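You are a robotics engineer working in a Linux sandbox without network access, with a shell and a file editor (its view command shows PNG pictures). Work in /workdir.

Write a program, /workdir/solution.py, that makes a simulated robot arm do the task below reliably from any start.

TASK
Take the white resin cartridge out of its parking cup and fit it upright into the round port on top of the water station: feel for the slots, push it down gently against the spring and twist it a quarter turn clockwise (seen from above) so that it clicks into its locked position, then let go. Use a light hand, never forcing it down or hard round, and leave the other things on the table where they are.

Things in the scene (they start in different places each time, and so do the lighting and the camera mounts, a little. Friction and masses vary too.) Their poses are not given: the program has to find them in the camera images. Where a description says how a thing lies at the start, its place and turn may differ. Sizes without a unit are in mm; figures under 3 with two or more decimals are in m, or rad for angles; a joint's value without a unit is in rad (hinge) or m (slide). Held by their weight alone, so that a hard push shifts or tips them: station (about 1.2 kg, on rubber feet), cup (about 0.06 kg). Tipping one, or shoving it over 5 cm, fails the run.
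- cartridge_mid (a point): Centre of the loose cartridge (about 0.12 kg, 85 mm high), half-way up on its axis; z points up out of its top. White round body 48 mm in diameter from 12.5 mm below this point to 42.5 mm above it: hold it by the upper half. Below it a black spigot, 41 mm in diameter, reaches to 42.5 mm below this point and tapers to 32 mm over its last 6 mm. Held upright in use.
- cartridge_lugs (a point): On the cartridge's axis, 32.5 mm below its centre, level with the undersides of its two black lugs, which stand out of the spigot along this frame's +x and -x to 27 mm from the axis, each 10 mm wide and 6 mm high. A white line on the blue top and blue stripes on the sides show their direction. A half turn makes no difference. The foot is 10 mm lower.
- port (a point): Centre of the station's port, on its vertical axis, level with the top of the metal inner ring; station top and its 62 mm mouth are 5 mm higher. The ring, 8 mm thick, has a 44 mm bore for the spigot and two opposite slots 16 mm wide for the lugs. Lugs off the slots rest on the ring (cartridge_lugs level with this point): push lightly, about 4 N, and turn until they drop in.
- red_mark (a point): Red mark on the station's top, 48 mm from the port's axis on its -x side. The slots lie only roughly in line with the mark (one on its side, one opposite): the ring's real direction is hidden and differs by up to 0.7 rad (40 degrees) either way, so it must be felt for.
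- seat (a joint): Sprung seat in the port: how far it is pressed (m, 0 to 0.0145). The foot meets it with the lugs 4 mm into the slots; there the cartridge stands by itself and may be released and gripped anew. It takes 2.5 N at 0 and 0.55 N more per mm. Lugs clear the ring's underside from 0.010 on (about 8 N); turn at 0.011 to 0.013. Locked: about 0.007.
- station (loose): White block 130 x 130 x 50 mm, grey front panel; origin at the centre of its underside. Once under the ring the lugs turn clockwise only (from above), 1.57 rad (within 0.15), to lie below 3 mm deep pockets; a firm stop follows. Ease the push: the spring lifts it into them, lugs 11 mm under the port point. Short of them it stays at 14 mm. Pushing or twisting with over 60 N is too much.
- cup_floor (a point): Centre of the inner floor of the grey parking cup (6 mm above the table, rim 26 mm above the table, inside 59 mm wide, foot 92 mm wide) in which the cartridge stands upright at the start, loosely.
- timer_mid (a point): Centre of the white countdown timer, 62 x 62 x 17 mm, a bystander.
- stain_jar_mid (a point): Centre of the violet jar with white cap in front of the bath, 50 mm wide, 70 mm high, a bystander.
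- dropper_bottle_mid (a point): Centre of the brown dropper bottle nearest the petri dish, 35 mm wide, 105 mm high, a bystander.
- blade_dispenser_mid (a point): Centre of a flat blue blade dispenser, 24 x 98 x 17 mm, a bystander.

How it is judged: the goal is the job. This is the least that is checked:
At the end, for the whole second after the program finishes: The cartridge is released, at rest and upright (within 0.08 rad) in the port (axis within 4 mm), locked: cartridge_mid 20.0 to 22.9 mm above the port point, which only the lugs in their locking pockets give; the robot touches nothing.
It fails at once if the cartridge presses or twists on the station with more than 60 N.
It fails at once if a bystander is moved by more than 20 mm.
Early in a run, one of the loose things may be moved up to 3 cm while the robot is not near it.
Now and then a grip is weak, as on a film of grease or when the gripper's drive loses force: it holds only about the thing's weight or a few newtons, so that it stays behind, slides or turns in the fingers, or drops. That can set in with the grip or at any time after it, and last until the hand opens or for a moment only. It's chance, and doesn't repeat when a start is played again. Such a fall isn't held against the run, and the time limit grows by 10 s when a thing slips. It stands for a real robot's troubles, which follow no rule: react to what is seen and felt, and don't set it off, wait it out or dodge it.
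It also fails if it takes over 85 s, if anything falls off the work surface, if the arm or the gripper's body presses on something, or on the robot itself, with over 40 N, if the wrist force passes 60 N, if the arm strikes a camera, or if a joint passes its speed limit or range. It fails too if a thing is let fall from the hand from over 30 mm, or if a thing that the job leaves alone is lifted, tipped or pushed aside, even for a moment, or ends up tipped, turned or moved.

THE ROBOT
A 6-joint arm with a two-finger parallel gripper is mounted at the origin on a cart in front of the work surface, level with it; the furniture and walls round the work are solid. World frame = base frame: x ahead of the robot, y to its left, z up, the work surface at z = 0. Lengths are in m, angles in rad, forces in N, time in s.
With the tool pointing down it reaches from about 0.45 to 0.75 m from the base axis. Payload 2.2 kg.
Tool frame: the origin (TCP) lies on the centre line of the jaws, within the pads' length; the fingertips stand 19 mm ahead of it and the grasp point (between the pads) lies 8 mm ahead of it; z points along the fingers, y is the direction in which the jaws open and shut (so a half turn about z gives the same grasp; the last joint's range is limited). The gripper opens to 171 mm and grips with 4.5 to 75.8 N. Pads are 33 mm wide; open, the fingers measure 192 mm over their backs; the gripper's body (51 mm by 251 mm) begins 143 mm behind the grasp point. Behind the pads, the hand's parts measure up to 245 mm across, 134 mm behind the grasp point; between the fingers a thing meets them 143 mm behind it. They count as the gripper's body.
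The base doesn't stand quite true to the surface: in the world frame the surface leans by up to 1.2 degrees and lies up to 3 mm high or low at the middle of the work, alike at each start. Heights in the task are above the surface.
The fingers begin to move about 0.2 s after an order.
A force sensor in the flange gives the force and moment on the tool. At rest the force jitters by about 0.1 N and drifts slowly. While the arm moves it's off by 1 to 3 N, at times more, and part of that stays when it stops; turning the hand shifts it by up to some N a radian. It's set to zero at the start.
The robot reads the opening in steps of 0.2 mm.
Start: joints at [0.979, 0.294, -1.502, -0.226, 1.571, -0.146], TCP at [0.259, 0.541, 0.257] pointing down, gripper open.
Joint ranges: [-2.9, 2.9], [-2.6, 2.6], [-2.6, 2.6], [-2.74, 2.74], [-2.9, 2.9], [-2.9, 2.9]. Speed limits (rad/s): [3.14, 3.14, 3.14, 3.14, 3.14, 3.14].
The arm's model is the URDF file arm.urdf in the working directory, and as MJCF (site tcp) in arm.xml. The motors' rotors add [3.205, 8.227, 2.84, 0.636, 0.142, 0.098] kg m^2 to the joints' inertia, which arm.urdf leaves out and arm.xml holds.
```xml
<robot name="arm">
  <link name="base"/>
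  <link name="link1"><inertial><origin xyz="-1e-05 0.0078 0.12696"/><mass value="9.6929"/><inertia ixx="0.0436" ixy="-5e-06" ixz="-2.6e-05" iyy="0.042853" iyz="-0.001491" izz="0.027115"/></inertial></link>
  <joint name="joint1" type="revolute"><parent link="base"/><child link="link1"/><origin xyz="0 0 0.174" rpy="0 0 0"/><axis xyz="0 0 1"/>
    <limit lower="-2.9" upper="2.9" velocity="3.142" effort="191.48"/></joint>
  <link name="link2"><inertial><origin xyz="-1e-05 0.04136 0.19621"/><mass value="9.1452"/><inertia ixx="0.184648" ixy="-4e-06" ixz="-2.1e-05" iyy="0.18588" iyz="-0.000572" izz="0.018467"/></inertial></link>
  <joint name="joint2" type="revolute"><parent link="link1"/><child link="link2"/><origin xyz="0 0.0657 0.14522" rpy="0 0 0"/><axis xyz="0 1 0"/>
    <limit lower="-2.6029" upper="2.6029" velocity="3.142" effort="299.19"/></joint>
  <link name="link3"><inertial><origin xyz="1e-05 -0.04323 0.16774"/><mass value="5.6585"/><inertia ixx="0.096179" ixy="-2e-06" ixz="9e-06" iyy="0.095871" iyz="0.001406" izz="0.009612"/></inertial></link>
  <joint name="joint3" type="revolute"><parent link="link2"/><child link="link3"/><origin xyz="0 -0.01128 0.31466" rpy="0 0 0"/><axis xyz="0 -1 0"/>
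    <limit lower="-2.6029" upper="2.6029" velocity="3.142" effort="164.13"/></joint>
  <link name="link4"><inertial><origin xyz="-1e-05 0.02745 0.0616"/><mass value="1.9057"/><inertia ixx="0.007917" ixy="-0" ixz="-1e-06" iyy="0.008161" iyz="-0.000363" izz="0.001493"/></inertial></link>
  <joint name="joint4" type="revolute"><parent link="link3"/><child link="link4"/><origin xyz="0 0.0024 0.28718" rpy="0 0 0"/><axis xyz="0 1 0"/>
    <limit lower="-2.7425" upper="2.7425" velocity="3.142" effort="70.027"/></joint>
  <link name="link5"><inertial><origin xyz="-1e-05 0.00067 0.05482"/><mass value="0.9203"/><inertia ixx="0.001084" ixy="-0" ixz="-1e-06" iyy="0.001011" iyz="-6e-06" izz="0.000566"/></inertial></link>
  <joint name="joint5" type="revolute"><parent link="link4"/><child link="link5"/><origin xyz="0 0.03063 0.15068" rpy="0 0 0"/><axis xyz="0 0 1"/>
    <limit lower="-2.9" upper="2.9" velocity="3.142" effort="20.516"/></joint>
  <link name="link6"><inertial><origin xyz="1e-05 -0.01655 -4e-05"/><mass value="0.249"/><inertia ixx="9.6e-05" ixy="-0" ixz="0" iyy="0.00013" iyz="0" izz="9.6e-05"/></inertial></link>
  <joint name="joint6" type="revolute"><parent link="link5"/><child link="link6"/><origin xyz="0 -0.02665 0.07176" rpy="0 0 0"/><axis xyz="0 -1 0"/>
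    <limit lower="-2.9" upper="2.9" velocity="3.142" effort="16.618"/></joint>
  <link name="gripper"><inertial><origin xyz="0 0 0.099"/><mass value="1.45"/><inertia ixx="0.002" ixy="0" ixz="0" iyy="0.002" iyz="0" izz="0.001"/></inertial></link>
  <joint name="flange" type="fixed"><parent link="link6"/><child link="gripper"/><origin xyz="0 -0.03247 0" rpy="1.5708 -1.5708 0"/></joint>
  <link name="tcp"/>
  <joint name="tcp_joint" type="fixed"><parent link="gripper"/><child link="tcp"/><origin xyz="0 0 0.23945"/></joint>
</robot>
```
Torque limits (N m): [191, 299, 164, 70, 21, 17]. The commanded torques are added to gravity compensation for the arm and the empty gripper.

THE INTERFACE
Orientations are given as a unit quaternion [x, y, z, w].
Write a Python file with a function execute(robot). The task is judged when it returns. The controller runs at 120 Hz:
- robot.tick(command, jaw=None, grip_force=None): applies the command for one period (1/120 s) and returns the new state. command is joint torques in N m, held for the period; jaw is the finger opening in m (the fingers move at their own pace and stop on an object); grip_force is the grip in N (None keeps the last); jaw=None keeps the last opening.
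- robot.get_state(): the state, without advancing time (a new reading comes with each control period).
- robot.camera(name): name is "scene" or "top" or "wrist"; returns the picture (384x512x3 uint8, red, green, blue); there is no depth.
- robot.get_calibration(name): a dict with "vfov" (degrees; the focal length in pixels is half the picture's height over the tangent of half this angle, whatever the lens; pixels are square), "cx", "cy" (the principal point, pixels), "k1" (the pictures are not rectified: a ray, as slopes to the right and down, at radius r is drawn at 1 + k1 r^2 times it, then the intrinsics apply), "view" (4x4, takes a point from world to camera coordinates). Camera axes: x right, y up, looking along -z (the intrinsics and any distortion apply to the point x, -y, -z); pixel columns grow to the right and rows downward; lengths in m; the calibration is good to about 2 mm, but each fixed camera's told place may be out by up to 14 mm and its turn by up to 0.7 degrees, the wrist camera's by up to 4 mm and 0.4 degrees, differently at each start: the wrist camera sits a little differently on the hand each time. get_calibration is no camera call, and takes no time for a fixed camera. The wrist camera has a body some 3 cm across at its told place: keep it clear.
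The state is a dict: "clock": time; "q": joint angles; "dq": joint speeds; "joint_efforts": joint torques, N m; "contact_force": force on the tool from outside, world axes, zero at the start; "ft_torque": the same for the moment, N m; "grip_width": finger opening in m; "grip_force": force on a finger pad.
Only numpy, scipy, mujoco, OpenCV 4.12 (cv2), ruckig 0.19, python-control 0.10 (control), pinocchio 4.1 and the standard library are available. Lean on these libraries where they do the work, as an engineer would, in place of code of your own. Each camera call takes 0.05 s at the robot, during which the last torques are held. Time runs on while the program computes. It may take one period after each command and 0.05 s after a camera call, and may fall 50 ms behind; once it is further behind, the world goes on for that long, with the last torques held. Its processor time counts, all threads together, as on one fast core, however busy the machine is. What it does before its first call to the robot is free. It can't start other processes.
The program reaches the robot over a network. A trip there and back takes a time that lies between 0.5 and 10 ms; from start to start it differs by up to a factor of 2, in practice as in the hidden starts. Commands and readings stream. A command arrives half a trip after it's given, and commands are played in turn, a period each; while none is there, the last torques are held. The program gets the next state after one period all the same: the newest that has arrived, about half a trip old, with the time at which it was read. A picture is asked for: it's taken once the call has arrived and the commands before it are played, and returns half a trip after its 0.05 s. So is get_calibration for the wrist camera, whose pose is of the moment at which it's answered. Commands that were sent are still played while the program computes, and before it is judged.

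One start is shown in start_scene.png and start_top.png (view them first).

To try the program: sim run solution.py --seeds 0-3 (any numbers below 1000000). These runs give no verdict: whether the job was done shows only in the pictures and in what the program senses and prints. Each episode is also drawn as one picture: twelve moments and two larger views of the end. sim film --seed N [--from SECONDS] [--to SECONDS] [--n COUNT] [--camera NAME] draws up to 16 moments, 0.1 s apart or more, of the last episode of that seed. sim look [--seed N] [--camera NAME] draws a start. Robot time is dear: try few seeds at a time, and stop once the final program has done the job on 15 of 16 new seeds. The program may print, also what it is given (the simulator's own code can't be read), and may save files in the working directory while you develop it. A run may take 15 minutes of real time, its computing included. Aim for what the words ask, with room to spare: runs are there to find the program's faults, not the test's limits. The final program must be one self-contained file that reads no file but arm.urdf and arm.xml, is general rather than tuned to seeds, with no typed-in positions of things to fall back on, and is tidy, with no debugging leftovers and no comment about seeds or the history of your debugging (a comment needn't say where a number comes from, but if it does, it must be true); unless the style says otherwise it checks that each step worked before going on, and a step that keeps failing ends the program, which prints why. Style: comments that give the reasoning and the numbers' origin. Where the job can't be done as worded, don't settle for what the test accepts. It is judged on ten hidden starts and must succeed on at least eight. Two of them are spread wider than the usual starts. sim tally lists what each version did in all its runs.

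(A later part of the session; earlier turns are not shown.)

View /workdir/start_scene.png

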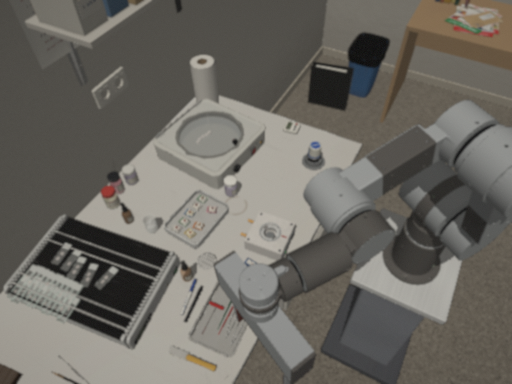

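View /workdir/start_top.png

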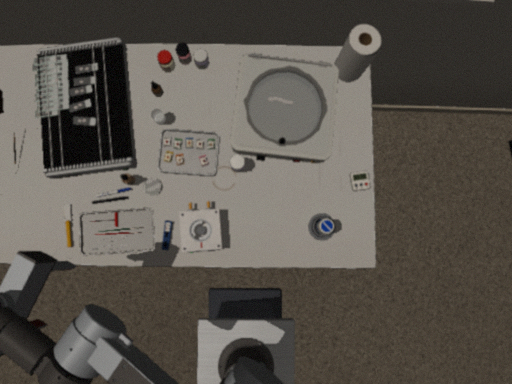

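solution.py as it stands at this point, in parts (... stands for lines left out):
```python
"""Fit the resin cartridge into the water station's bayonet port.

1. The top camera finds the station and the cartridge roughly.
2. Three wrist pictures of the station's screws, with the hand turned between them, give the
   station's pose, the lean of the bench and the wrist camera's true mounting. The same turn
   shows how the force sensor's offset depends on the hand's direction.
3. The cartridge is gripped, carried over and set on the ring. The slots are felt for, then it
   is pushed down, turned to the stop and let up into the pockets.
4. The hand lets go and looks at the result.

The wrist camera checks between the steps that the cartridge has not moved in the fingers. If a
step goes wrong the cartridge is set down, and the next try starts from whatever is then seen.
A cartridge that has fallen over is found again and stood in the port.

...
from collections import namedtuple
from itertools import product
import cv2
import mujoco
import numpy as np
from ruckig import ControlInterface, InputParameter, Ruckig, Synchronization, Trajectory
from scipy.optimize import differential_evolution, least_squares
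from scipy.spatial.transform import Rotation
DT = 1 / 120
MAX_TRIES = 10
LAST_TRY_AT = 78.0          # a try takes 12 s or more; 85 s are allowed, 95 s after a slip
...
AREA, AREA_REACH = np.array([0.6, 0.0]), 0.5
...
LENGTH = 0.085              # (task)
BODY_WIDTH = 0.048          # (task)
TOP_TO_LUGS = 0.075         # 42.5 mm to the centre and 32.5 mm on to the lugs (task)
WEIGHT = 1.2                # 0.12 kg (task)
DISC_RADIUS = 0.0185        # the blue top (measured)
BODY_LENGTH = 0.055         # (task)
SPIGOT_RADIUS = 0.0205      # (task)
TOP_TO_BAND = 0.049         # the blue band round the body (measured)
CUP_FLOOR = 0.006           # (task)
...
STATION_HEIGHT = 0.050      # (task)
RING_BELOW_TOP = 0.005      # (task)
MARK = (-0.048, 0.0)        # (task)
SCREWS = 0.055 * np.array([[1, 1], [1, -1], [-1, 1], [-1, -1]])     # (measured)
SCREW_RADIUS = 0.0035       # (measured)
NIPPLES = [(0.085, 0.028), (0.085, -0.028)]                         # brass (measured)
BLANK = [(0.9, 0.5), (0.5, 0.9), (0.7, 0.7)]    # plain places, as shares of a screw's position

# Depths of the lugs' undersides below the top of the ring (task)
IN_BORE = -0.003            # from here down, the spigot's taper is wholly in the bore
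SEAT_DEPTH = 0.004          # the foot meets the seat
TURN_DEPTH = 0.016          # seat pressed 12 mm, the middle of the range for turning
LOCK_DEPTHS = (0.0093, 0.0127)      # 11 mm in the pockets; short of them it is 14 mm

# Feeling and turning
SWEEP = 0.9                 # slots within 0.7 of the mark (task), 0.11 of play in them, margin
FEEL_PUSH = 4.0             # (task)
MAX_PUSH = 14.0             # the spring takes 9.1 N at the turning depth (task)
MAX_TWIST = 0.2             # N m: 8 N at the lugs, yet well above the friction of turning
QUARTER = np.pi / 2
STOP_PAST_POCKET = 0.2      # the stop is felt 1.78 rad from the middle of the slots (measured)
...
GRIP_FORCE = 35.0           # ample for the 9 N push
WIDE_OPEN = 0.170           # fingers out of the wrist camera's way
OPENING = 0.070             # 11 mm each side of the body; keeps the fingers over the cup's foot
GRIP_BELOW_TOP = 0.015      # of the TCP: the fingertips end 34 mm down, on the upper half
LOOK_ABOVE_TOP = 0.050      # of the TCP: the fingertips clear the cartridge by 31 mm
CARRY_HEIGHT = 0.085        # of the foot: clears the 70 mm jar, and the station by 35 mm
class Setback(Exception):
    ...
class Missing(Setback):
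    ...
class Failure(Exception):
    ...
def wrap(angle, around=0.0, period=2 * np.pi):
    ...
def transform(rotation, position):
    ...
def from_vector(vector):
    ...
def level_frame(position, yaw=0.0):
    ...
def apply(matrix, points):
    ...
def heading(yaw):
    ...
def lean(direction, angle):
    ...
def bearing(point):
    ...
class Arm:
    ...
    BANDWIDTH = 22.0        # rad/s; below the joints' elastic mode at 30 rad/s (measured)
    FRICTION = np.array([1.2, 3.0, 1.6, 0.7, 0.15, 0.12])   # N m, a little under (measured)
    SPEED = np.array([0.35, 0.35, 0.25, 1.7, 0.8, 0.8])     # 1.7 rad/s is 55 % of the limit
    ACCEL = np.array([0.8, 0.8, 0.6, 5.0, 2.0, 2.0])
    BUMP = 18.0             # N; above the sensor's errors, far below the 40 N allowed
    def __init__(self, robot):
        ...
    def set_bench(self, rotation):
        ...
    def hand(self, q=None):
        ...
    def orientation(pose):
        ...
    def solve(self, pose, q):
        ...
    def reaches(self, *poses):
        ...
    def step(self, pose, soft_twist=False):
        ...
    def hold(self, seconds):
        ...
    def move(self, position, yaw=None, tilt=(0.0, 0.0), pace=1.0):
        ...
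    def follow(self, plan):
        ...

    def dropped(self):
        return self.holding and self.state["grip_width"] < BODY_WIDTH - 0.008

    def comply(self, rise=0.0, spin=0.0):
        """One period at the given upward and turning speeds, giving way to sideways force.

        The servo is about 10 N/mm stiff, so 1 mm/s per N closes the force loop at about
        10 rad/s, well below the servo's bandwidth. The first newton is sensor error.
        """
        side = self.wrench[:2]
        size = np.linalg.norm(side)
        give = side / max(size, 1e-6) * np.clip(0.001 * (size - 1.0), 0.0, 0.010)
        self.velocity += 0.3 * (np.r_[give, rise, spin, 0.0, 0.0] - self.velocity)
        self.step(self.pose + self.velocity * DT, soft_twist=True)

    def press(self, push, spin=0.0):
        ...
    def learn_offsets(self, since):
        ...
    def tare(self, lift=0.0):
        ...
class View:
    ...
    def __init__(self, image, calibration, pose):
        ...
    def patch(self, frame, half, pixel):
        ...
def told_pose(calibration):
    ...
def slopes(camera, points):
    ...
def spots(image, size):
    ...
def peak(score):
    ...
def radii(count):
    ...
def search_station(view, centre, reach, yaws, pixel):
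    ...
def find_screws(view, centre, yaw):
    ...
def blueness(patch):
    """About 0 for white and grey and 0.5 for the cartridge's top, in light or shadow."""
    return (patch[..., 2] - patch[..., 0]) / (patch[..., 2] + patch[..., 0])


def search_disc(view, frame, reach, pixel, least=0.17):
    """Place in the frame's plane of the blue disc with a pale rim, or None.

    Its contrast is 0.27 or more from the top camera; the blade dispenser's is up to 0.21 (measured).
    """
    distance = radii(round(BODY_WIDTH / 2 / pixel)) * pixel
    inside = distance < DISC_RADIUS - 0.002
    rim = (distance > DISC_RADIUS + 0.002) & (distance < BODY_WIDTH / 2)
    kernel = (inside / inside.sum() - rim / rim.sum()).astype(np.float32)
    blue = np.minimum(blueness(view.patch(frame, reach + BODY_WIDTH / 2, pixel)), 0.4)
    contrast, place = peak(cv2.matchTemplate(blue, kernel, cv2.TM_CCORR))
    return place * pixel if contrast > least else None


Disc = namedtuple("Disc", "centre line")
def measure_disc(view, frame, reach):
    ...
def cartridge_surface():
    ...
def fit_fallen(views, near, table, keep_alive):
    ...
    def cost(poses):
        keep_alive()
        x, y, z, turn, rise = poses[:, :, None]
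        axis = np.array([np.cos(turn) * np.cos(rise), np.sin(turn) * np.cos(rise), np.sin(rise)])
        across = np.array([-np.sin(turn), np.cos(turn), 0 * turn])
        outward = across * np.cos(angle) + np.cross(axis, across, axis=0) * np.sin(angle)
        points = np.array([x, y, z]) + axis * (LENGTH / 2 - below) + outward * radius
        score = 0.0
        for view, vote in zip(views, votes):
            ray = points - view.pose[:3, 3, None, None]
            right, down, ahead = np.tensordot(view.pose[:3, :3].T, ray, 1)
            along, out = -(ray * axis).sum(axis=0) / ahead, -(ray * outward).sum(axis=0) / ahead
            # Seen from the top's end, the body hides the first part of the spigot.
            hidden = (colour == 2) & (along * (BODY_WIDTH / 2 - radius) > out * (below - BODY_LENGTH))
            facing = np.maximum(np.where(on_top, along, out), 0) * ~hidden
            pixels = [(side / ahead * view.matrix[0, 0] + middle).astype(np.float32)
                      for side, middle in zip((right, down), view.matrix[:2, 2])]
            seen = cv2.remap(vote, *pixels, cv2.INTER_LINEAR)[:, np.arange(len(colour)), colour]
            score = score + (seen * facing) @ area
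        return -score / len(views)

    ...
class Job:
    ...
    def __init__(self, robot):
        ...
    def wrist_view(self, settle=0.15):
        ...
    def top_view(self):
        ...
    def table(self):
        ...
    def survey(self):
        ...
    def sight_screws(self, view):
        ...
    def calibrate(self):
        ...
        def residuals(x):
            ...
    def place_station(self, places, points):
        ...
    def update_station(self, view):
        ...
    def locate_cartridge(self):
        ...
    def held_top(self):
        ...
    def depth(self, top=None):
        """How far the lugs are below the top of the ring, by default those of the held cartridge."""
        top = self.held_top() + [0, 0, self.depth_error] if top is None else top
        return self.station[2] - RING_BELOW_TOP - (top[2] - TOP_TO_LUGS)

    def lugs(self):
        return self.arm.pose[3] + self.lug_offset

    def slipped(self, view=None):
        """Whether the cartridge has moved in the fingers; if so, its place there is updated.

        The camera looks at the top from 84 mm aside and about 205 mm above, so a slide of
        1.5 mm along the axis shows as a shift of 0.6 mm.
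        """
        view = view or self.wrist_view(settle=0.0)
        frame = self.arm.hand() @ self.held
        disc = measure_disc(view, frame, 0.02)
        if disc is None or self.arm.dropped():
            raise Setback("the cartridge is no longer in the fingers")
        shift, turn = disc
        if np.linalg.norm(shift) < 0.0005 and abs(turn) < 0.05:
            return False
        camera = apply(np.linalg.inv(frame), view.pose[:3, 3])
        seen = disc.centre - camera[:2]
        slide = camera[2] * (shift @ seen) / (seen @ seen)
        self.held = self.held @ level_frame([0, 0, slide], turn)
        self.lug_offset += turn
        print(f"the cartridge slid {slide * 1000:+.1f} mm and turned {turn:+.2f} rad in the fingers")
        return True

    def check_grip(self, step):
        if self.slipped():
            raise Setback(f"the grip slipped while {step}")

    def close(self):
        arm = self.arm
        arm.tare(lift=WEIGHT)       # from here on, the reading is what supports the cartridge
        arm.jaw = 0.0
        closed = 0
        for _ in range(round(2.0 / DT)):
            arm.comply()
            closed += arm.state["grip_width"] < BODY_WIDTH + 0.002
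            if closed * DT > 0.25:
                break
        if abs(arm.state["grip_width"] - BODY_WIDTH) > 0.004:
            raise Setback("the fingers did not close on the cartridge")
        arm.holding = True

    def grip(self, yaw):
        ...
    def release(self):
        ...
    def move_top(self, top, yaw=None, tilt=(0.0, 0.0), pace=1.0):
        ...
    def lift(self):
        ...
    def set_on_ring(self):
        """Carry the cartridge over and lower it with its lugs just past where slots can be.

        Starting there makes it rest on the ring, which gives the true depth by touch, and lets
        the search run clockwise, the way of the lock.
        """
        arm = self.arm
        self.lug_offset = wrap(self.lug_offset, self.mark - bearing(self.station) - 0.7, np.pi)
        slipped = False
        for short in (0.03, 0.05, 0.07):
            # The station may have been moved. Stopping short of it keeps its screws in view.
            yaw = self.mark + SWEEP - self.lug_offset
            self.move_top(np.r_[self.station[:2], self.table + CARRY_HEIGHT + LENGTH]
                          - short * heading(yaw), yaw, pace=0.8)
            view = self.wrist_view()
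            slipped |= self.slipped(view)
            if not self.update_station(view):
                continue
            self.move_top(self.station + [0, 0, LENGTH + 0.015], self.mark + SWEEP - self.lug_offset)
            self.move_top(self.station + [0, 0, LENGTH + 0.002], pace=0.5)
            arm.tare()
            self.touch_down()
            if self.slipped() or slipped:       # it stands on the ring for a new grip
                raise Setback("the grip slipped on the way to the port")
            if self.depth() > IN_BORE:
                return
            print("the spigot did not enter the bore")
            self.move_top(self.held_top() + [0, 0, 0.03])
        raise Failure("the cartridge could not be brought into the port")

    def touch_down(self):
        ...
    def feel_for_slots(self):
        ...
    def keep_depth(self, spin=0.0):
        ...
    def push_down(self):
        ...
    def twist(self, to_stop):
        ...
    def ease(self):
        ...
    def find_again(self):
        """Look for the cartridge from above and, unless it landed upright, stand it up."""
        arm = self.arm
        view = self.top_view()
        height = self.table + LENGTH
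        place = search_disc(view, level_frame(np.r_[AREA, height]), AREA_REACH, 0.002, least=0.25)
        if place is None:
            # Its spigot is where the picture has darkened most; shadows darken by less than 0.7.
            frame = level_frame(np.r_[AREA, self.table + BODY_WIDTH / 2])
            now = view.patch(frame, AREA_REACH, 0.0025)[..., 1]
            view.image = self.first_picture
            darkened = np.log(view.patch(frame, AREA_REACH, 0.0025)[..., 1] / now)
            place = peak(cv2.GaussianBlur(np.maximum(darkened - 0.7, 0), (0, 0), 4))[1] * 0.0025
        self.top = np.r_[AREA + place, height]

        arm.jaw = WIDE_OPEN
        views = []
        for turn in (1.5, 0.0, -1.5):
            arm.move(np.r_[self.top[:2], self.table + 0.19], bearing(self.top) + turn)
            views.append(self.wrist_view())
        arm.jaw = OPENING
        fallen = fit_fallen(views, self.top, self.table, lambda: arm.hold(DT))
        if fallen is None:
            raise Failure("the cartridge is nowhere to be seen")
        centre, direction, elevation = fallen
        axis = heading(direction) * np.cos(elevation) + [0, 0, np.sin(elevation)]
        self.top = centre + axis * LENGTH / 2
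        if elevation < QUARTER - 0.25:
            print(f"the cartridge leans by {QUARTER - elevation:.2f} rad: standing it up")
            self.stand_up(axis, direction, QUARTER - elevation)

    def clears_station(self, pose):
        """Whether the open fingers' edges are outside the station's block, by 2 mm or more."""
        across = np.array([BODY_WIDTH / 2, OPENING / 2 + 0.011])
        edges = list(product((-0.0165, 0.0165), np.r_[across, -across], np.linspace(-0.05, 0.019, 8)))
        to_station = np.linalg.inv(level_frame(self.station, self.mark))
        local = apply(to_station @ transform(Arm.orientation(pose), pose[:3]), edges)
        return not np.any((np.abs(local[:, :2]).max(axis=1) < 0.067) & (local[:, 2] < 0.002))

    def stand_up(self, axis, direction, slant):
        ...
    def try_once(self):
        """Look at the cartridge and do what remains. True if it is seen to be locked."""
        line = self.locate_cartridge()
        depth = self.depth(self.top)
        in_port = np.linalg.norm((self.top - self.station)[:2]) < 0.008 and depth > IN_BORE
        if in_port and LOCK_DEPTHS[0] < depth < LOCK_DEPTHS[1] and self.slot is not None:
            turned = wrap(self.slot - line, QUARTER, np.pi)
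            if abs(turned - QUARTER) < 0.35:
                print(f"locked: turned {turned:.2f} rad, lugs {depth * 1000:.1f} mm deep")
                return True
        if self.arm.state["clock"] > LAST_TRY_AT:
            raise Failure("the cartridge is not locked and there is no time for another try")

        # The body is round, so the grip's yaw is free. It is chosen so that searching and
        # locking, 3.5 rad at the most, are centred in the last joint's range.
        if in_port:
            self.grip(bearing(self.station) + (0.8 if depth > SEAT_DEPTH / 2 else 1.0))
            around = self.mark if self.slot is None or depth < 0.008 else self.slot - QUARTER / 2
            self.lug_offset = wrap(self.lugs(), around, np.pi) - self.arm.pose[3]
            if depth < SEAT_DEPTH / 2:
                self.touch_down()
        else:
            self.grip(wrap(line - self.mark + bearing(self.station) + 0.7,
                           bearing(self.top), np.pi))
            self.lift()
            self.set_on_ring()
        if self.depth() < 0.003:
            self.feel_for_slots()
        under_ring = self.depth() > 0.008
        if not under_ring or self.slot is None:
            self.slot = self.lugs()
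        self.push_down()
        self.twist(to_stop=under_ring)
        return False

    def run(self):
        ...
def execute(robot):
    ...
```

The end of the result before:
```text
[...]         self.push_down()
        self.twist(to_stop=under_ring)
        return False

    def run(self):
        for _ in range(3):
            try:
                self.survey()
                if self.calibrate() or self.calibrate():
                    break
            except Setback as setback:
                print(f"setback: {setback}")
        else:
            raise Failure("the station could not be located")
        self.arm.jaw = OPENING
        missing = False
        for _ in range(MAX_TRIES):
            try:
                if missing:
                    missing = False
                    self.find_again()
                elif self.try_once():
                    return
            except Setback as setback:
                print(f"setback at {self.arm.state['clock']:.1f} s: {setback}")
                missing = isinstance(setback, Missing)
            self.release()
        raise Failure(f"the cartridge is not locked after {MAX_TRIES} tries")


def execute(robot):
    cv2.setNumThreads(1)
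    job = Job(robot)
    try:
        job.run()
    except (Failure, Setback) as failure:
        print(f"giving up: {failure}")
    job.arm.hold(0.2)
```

```bash
cd /workdir; python3 - <<'E'
s=open('solution.py').read()
def rep(a,b):
    global s
    assert a in s,a
    s=s.replace(a,b)
a=s.index("        # The body is round, so the grip's yaw"); b=s.index("            if depth < SEAT_DEPTH / 2:")
s=s[:a]+'''        # The body is round, so the grip's yaw is free: see `lugs_from_hand`.
        if in_port:
            turning = self.slot is not None and depth > UNDER_RING
            line = wrap(line, self.slot - QUARTER / 2 if turning else self.mark, np.pi)
            self.grip(line - self.lugs_from_hand())
            self.lug_offset = wrap(self.lug_offset, self.lugs_from_hand(), np.pi)
'''+s[b:]
rep('''            self.grip(wrap(line - self.mark + bearing(self.station) + 0.7,
                           bearing(self.top), np.pi))
''','''            self.grip(wrap(line - self.lugs_from_hand(), bearing(self.top), np.pi))
''')
rep("wrap(self.lug_offset, self.mark - bearing(self.station) - 0.7, np.pi)","wrap(self.lug_offset, self.lugs_from_hand(), np.pi)")
rep('''    def slipped(self''','''    def lugs_from_hand(self):
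        """The lug offset to grip with.

        The lugs go from 0.9 rad before the mark to 2.3 rad past it at the most, and this
        offset puts the middle of that span near the middle of the last joint's range.
        """
        return self.mark - bearing(self.station) - 0.7

    def slipped(self''')
rep("self.depth() > 0.008","self.depth() > UNDER_RING")
rep("TURN_DEPTH = 0.016 ","UNDER_RING = 0.008          # left alone, it stays deeper than this only if the ring holds it\nTURN_DEPTH = 0.016 ")
rep("below the top of the ring (task)\n","below the top of the ring, derived from the task's sizes\n")
rep("turned to the stop and let up","given a quarter turn and let up")
rep("# Its spigot is where the picture has darkened most; shadows darken by less than 0.7.","# Its spigot is where the picture has darkened most, allowing a halving for shadows.")
rep("The servo is about 10 N/mm stiff, so 1 mm/s per N closes the force loop at about\n        10 rad/s, well below","The servo's stiffness is of the order of 10 N/mm, so 1 mm/s per N closes the force loop\n        at about 10 rad/s, below")
rep("Its contrast is 0.27 or more from the top camera; the blade dispenser's is up to 0.21 (measured).","From the top camera its contrast is 0.27 or more, the blade dispenser's up to 0.21 (measured).")
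rep("hidden = (colour == 2) & (along * (BODY_WIDTH / 2 - radius) > out * (below - BODY_LENGTH))","overhang = BODY_WIDTH / 2 - radius\n            hidden = (colour == 2) & (along * overhang > out * (below - BODY_LENGTH))")
rep("How far the lugs are below the top of the ring, by default those of the held cartridge.","How far the lugs are below the top of the ring; by default for the held cartridge.")
rep('''f"the cartridge slid {slide * 1000:+.1f} mm and turned {turn:+.2f} rad in the fingers"''','''f"in the fingers, it slid {slide * 1000:+.1f} mm and turned {turn:+.2f} rad"''')
rep('''            self.move_top(self.station + [0, 0, LENGTH + 0.015], self.mark + SWEEP - self.lug_offset)
''','''            yaw = self.mark + SWEEP - self.lug_offset
            self.move_top(self.station + [0, 0, LENGTH + 0.015], yaw)
''')
rep('''        edges = list(product((-0.0165, 0.0165), np.r_[across, -across], np.linspace(-0.05, 0.019, 8)))
''','''        along = np.linspace(-0.05, 0.019, 8)    # tips 19 mm ahead of the TCP, 33 mm wide (task)
        edges = list(product((-0.0165, 0.0165), np.r_[across, -across], along))
''')
rep('''    def close(self):
''','''    def close(self):
        """Close the fingers, giving way sideways, and check that the body is between them."""
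''')
open('solution.py','w').write(s)
E
awk 'length>100{print FILENAME": "FNR}' solution.py; sim run solution.py --seeds 100-107 | grep -v -e printed: 
```

```text
seed 100: ran (37.65 s, 0.18 s of it while the program computed)
  peaks (forces smoothed over 0.04 s; joint_speed as a share of its limit): {'wrist_N': 7.94, 'joint_speed': 0.56}
    the views of the station disagree
    locked: turned 1.60 rad, lugs 10.8 mm deep
seed 101: ran (37.19 s, 0.18 s of it while the program computed)
  peaks (forces smoothed over 0.04 s; joint_speed as a share of its limit): {'wrist_N': 8.03, 'joint_speed': 0.55}
    locked: turned 1.60 rad, lugs 11.0 mm deep
seed 102: ran (42.0 s, 0.16 s of it while the program computed)
  peaks (forces smoothed over 0.04 s; joint_speed as a share of its limit): {'wrist_N': 8.13, 'joint_speed': 0.6}
    in the fingers, it slid -11.2 mm and turned +0.00 rad
    setback at 14.1 s: the grip was weak while lifting
    locked: turned 1.60 rad, lugs 11.5 mm deep
seed 103: ran (36.44 s, 0.17 s of it while the program computed)
  peaks (forces smoothed over 0.04 s; joint_speed as a share of its limit): {'wrist_N': 8.22, 'joint_speed': 0.56}
    locked: turned 1.60 rad, lugs 11.0 mm deep
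seed 104: ran (39.0 s, 0.11 s of it while the program computed)
  peaks (forces smoothed over 0.04 s; joint_speed as a share of its limit): {'wrist_N': 8.07, 'joint_speed': 0.55}
    the views of the station disagree
    locked: turned 1.60 rad, lugs 11.5 mm deep
seed 105: ran (36.74 s, 0.09 s of it while the program computed)
  peaks (forces smoothed over 0.04 s; joint_speed as a share of its limit): {'wrist_N': 7.95, 'joint_speed': 0.56}
    locked: turned 1.61 rad, lugs 10.7 mm deep
seed 106: ran (32.02 s, 0.2 s of it while the program computed)
  peaks (forces smoothed over 0.04 s; joint_speed as a share of its limit): {'wrist_N': 8.12, 'joint_speed': 0.56}
    locked: turned 1.61 rad, lugs 10.4 mm deep
seed 107: ran (41.26 s, 0.21 s of it while the program computed)
  peaks (forces smoothed over 0.04 s; joint_speed as a share of its limit): {'wrist_N': 8.06, 'joint_speed': 0.56}
    the views of the station disagree
    locked: turned 1.60 rad, lugs 10.2 mm deep
seed 100 drawn, picture: /workdir/pics/film_32_100.png
seed 101 drawn, picture: /workdir/pics/film_32_101.png
seed 102 drawn, picture: /workdir/pics/film_32_102.png
seed 103 drawn, picture: /workdir/pics/film_32_103.png
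seed 104 drawn, picture: /workdir/pics/film_32_104.png
seed 105 drawn, picture: /workdir/pics/film_32_105.png
seed 106 drawn, picture: /workdir/pics/film_32_106.png
seed 107 drawn, picture: /workdir/pics/film_32_107.png
8 run
```

```bash
cd /workdir; sim run solution.py --seeds 108-115 | grep -v -e printed: -e drawn; python3 - <<'E'
import cv2,glob,numpy as np
T=[]
for s in range(100,116):
    im=cv2.imread(glob.glob(f'/workdir/pics/film_*_{s}.png')[0]); T.append(cv2.putText(cv2.resize(im[675:],(660,248)),str(s),(5,40),0,.8,(0,0,255),2))
T+=[T[0]*0]*2
cv2.imwrite('/workdir/m.png',np.vstack([np.hstack(T[i:i+3]) for i in range(0,18,3)]))
E
```

View /workdir/m.png

```text
seed 108: ran (35.42 s, 0.16 s of it while the program computed)
  peaks (forces smoothed over 0.04 s; joint_speed as a share of its limit): {'wrist_N': 8.11, 'joint_speed': 0.55}
    locked: turned 1.60 rad, lugs 10.6 mm deep
seed 109: ran (32.93 s, 0.18 s of it while the program computed)
  peaks (forces smoothed over 0.04 s; joint_speed as a share of its limit): {'wrist_N': 8.13, 'joint_speed': 0.56}
    locked: turned 1.60 rad, lugs 10.9 mm deep
seed 110: ran (38.48 s, 0.17 s of it while the program computed)
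  peaks (forces smoothed over 0.04 s; joint_speed as a share of its limit): {'wrist_N': 7.42, 'joint_speed': 0.57}
    locked: turned 1.59 rad, lugs 11.1 mm deep
seed 111: ran (55.59 s, 0.17 s of it while the program computed)
  peaks (forces smoothed over 0.04 s; joint_speed as a share of its limit): {'wrist_N': 7.9, 'joint_speed': 0.55}
    in the fingers, it slid -2.1 mm and turned -0.13 rad
    setback at 15.9 s: the grip was weak while lifting
    in the fingers, it slid -2.8 mm and turned +0.00 rad
    setback at 24.3 s: the grip was weak while lifting
    locked: turned 1.60 rad, lugs 10.7 mm deep
seed 112: ran (35.81 s, 0.13 s of it while the program computed)
  peaks (forces smoothed over 0.04 s; joint_speed as a share of its limit): {'wrist_N': 7.87, 'joint_speed': 0.55}
    the views of the station disagree
    locked: turned 1.60 rad, lugs 11.1 mm deep
seed 113: ran (50.53 s, 0.23 s of it while the program computed)
  peaks (forces smoothed over 0.04 s; joint_speed as a share of its limit): {'wrist_N': 7.78, 'joint_speed': 0.55}
    the views of the station disagree
    in the fingers, it slid -2.6 mm and turned -0.01 rad
    setback at 19.0 s: the grip was weak while lifting
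    locked: turned 1.60 rad, lugs 10.6 mm deep
seed 114: ran (35.53 s, 0.12 s of it while the program computed)
  peaks (forces smoothed over 0.04 s; joint_speed as a share of its limit): {'wrist_N': 8.21, 'joint_speed': 0.55}
    locked: turned 1.61 rad, lugs 10.4 mm deep
seed 115: ran (35.73 s, 0.18 s of it while the program computed)
  peaks (forces smoothed over 0.04 s; joint_speed as a share of its limit): {'wrist_N': 7.77, 'joint_speed': 0.55}
    locked: turned 1.60 rad, lugs 11.0 mm deep
8 run
```

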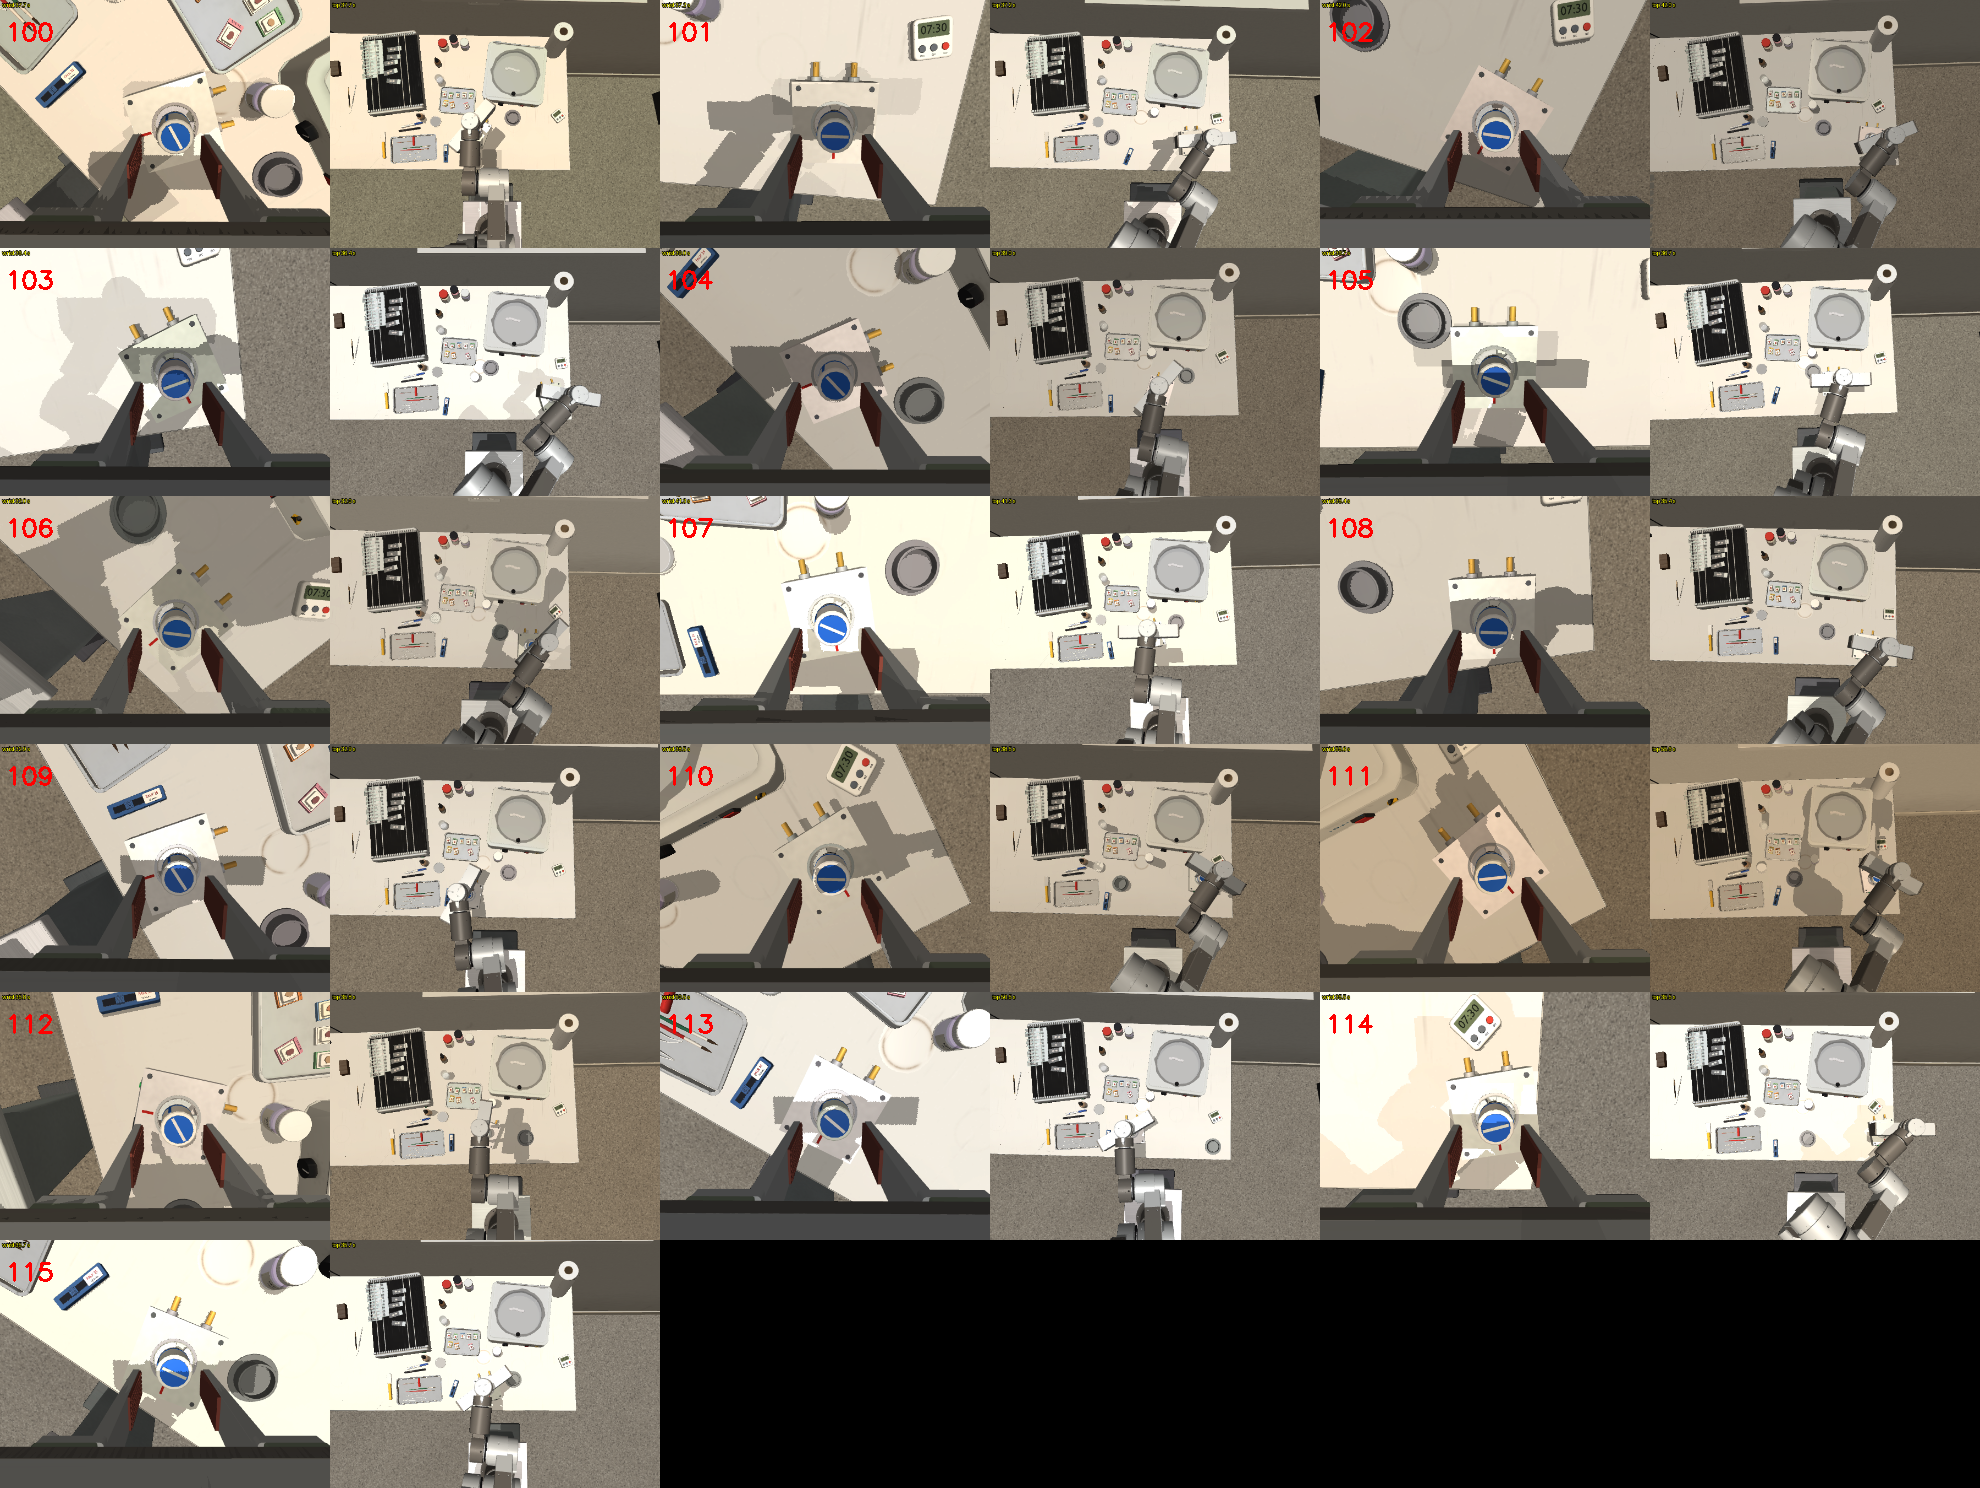

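```bash
cd /workdir; sim tally | cut -c1-200 | tail -25; grep -n -i -E "seed|print\(|open\(|debug" solution.py; python3 -m pyflakes solution.py 2>&1 | head -3; wc -l solution.py
```

```text
versions 1-1: 1 runs
version 2, dev/p1.py: 1 runs, on seeds 1; peak wrist force 0 N, highest fall 0 mm, largest shift of a thing to be left alone 0 mm
version 3, dev/p1.py: 1 runs, on seeds 1; peak wrist force 2 N, highest fall 0 mm, largest shift of a thing to be left alone 0 mm
version 4, dev/t.py: 1 runs, on seeds 2; peak wrist force 16 N, highest fall 0 mm, largest shift of a thing to be left alone 0 mm
version 5, dev/t.py: 1 runs, on seeds 2; peak wrist force 8 N, highest fall 0 mm, largest shift of a thing to be left alone 0 mm
version 6, dev/t.py: 8 runs, on seeds 3-10; peak wrist force 8 N, highest fall 0 mm, largest shift of a thing to be left alone 1 mm
version 7, dev/t.py: 3 runs, on seeds 11-13; peak wrist force 3 N, highest fall 52 mm, largest shift of a thing to be left alone 0 mm
version 8, dev/t.py: 4 runs, on seeds 11-14; peak wrist force 8 N, highest fall 60 mm, largest shift of a thing to be left alone 0 mm
version 9, dev/t.py: 1 runs, on seeds 14; peak wrist force 8 N, highest fall 58 mm, largest shift of a thing to be left alone 0 mm
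version 10, dev/t.py: 1 runs, on seeds 15; peak wrist force 8 N, highest fall 0 mm, largest shift of a thing to be left alone 0 mm
version 11, dev/t.py: 1 runs, on seeds 16; peak wrist force 8 N, highest fall 1 mm, largest shift of a thing to be left alone 0 mm
version 12, dev/t.py: 1 runs, on seeds 17; peak wrist force 8 N, highest fall 0 mm, largest shift of a thing to be left alone 0 mm
version 13, solution.py as it stands: 16 runs, on seeds 100-115; peak wrist force 8 N, highest fall 0 mm, largest shift of a thing to be left alone 1 mm
531:                                   popsize=16, maxiter=70, tol=0.004, polish=False, seed=0,
635:            print("the views of the station disagree")
723:        print(f"in the fingers, it slid {slide * 1000:+.1f} mm and turned {turn:+.2f} rad")
826:            print("the spigot did not enter the bore")
949:            print(f"the cartridge leans by {QUARTER - elevation:.2f} rad: standing it up")
1003:                print(f"locked: turned {turned:.2f} rad, lugs {depth * 1000:.1f} mm deep")
1036:                print(f"setback: {setback}")
1049:                print(f"setback at {self.arm.state['clock']:.1f} s: {setback}")
1061:        print(f"giving up: {failure}")
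1062 solution.py
```

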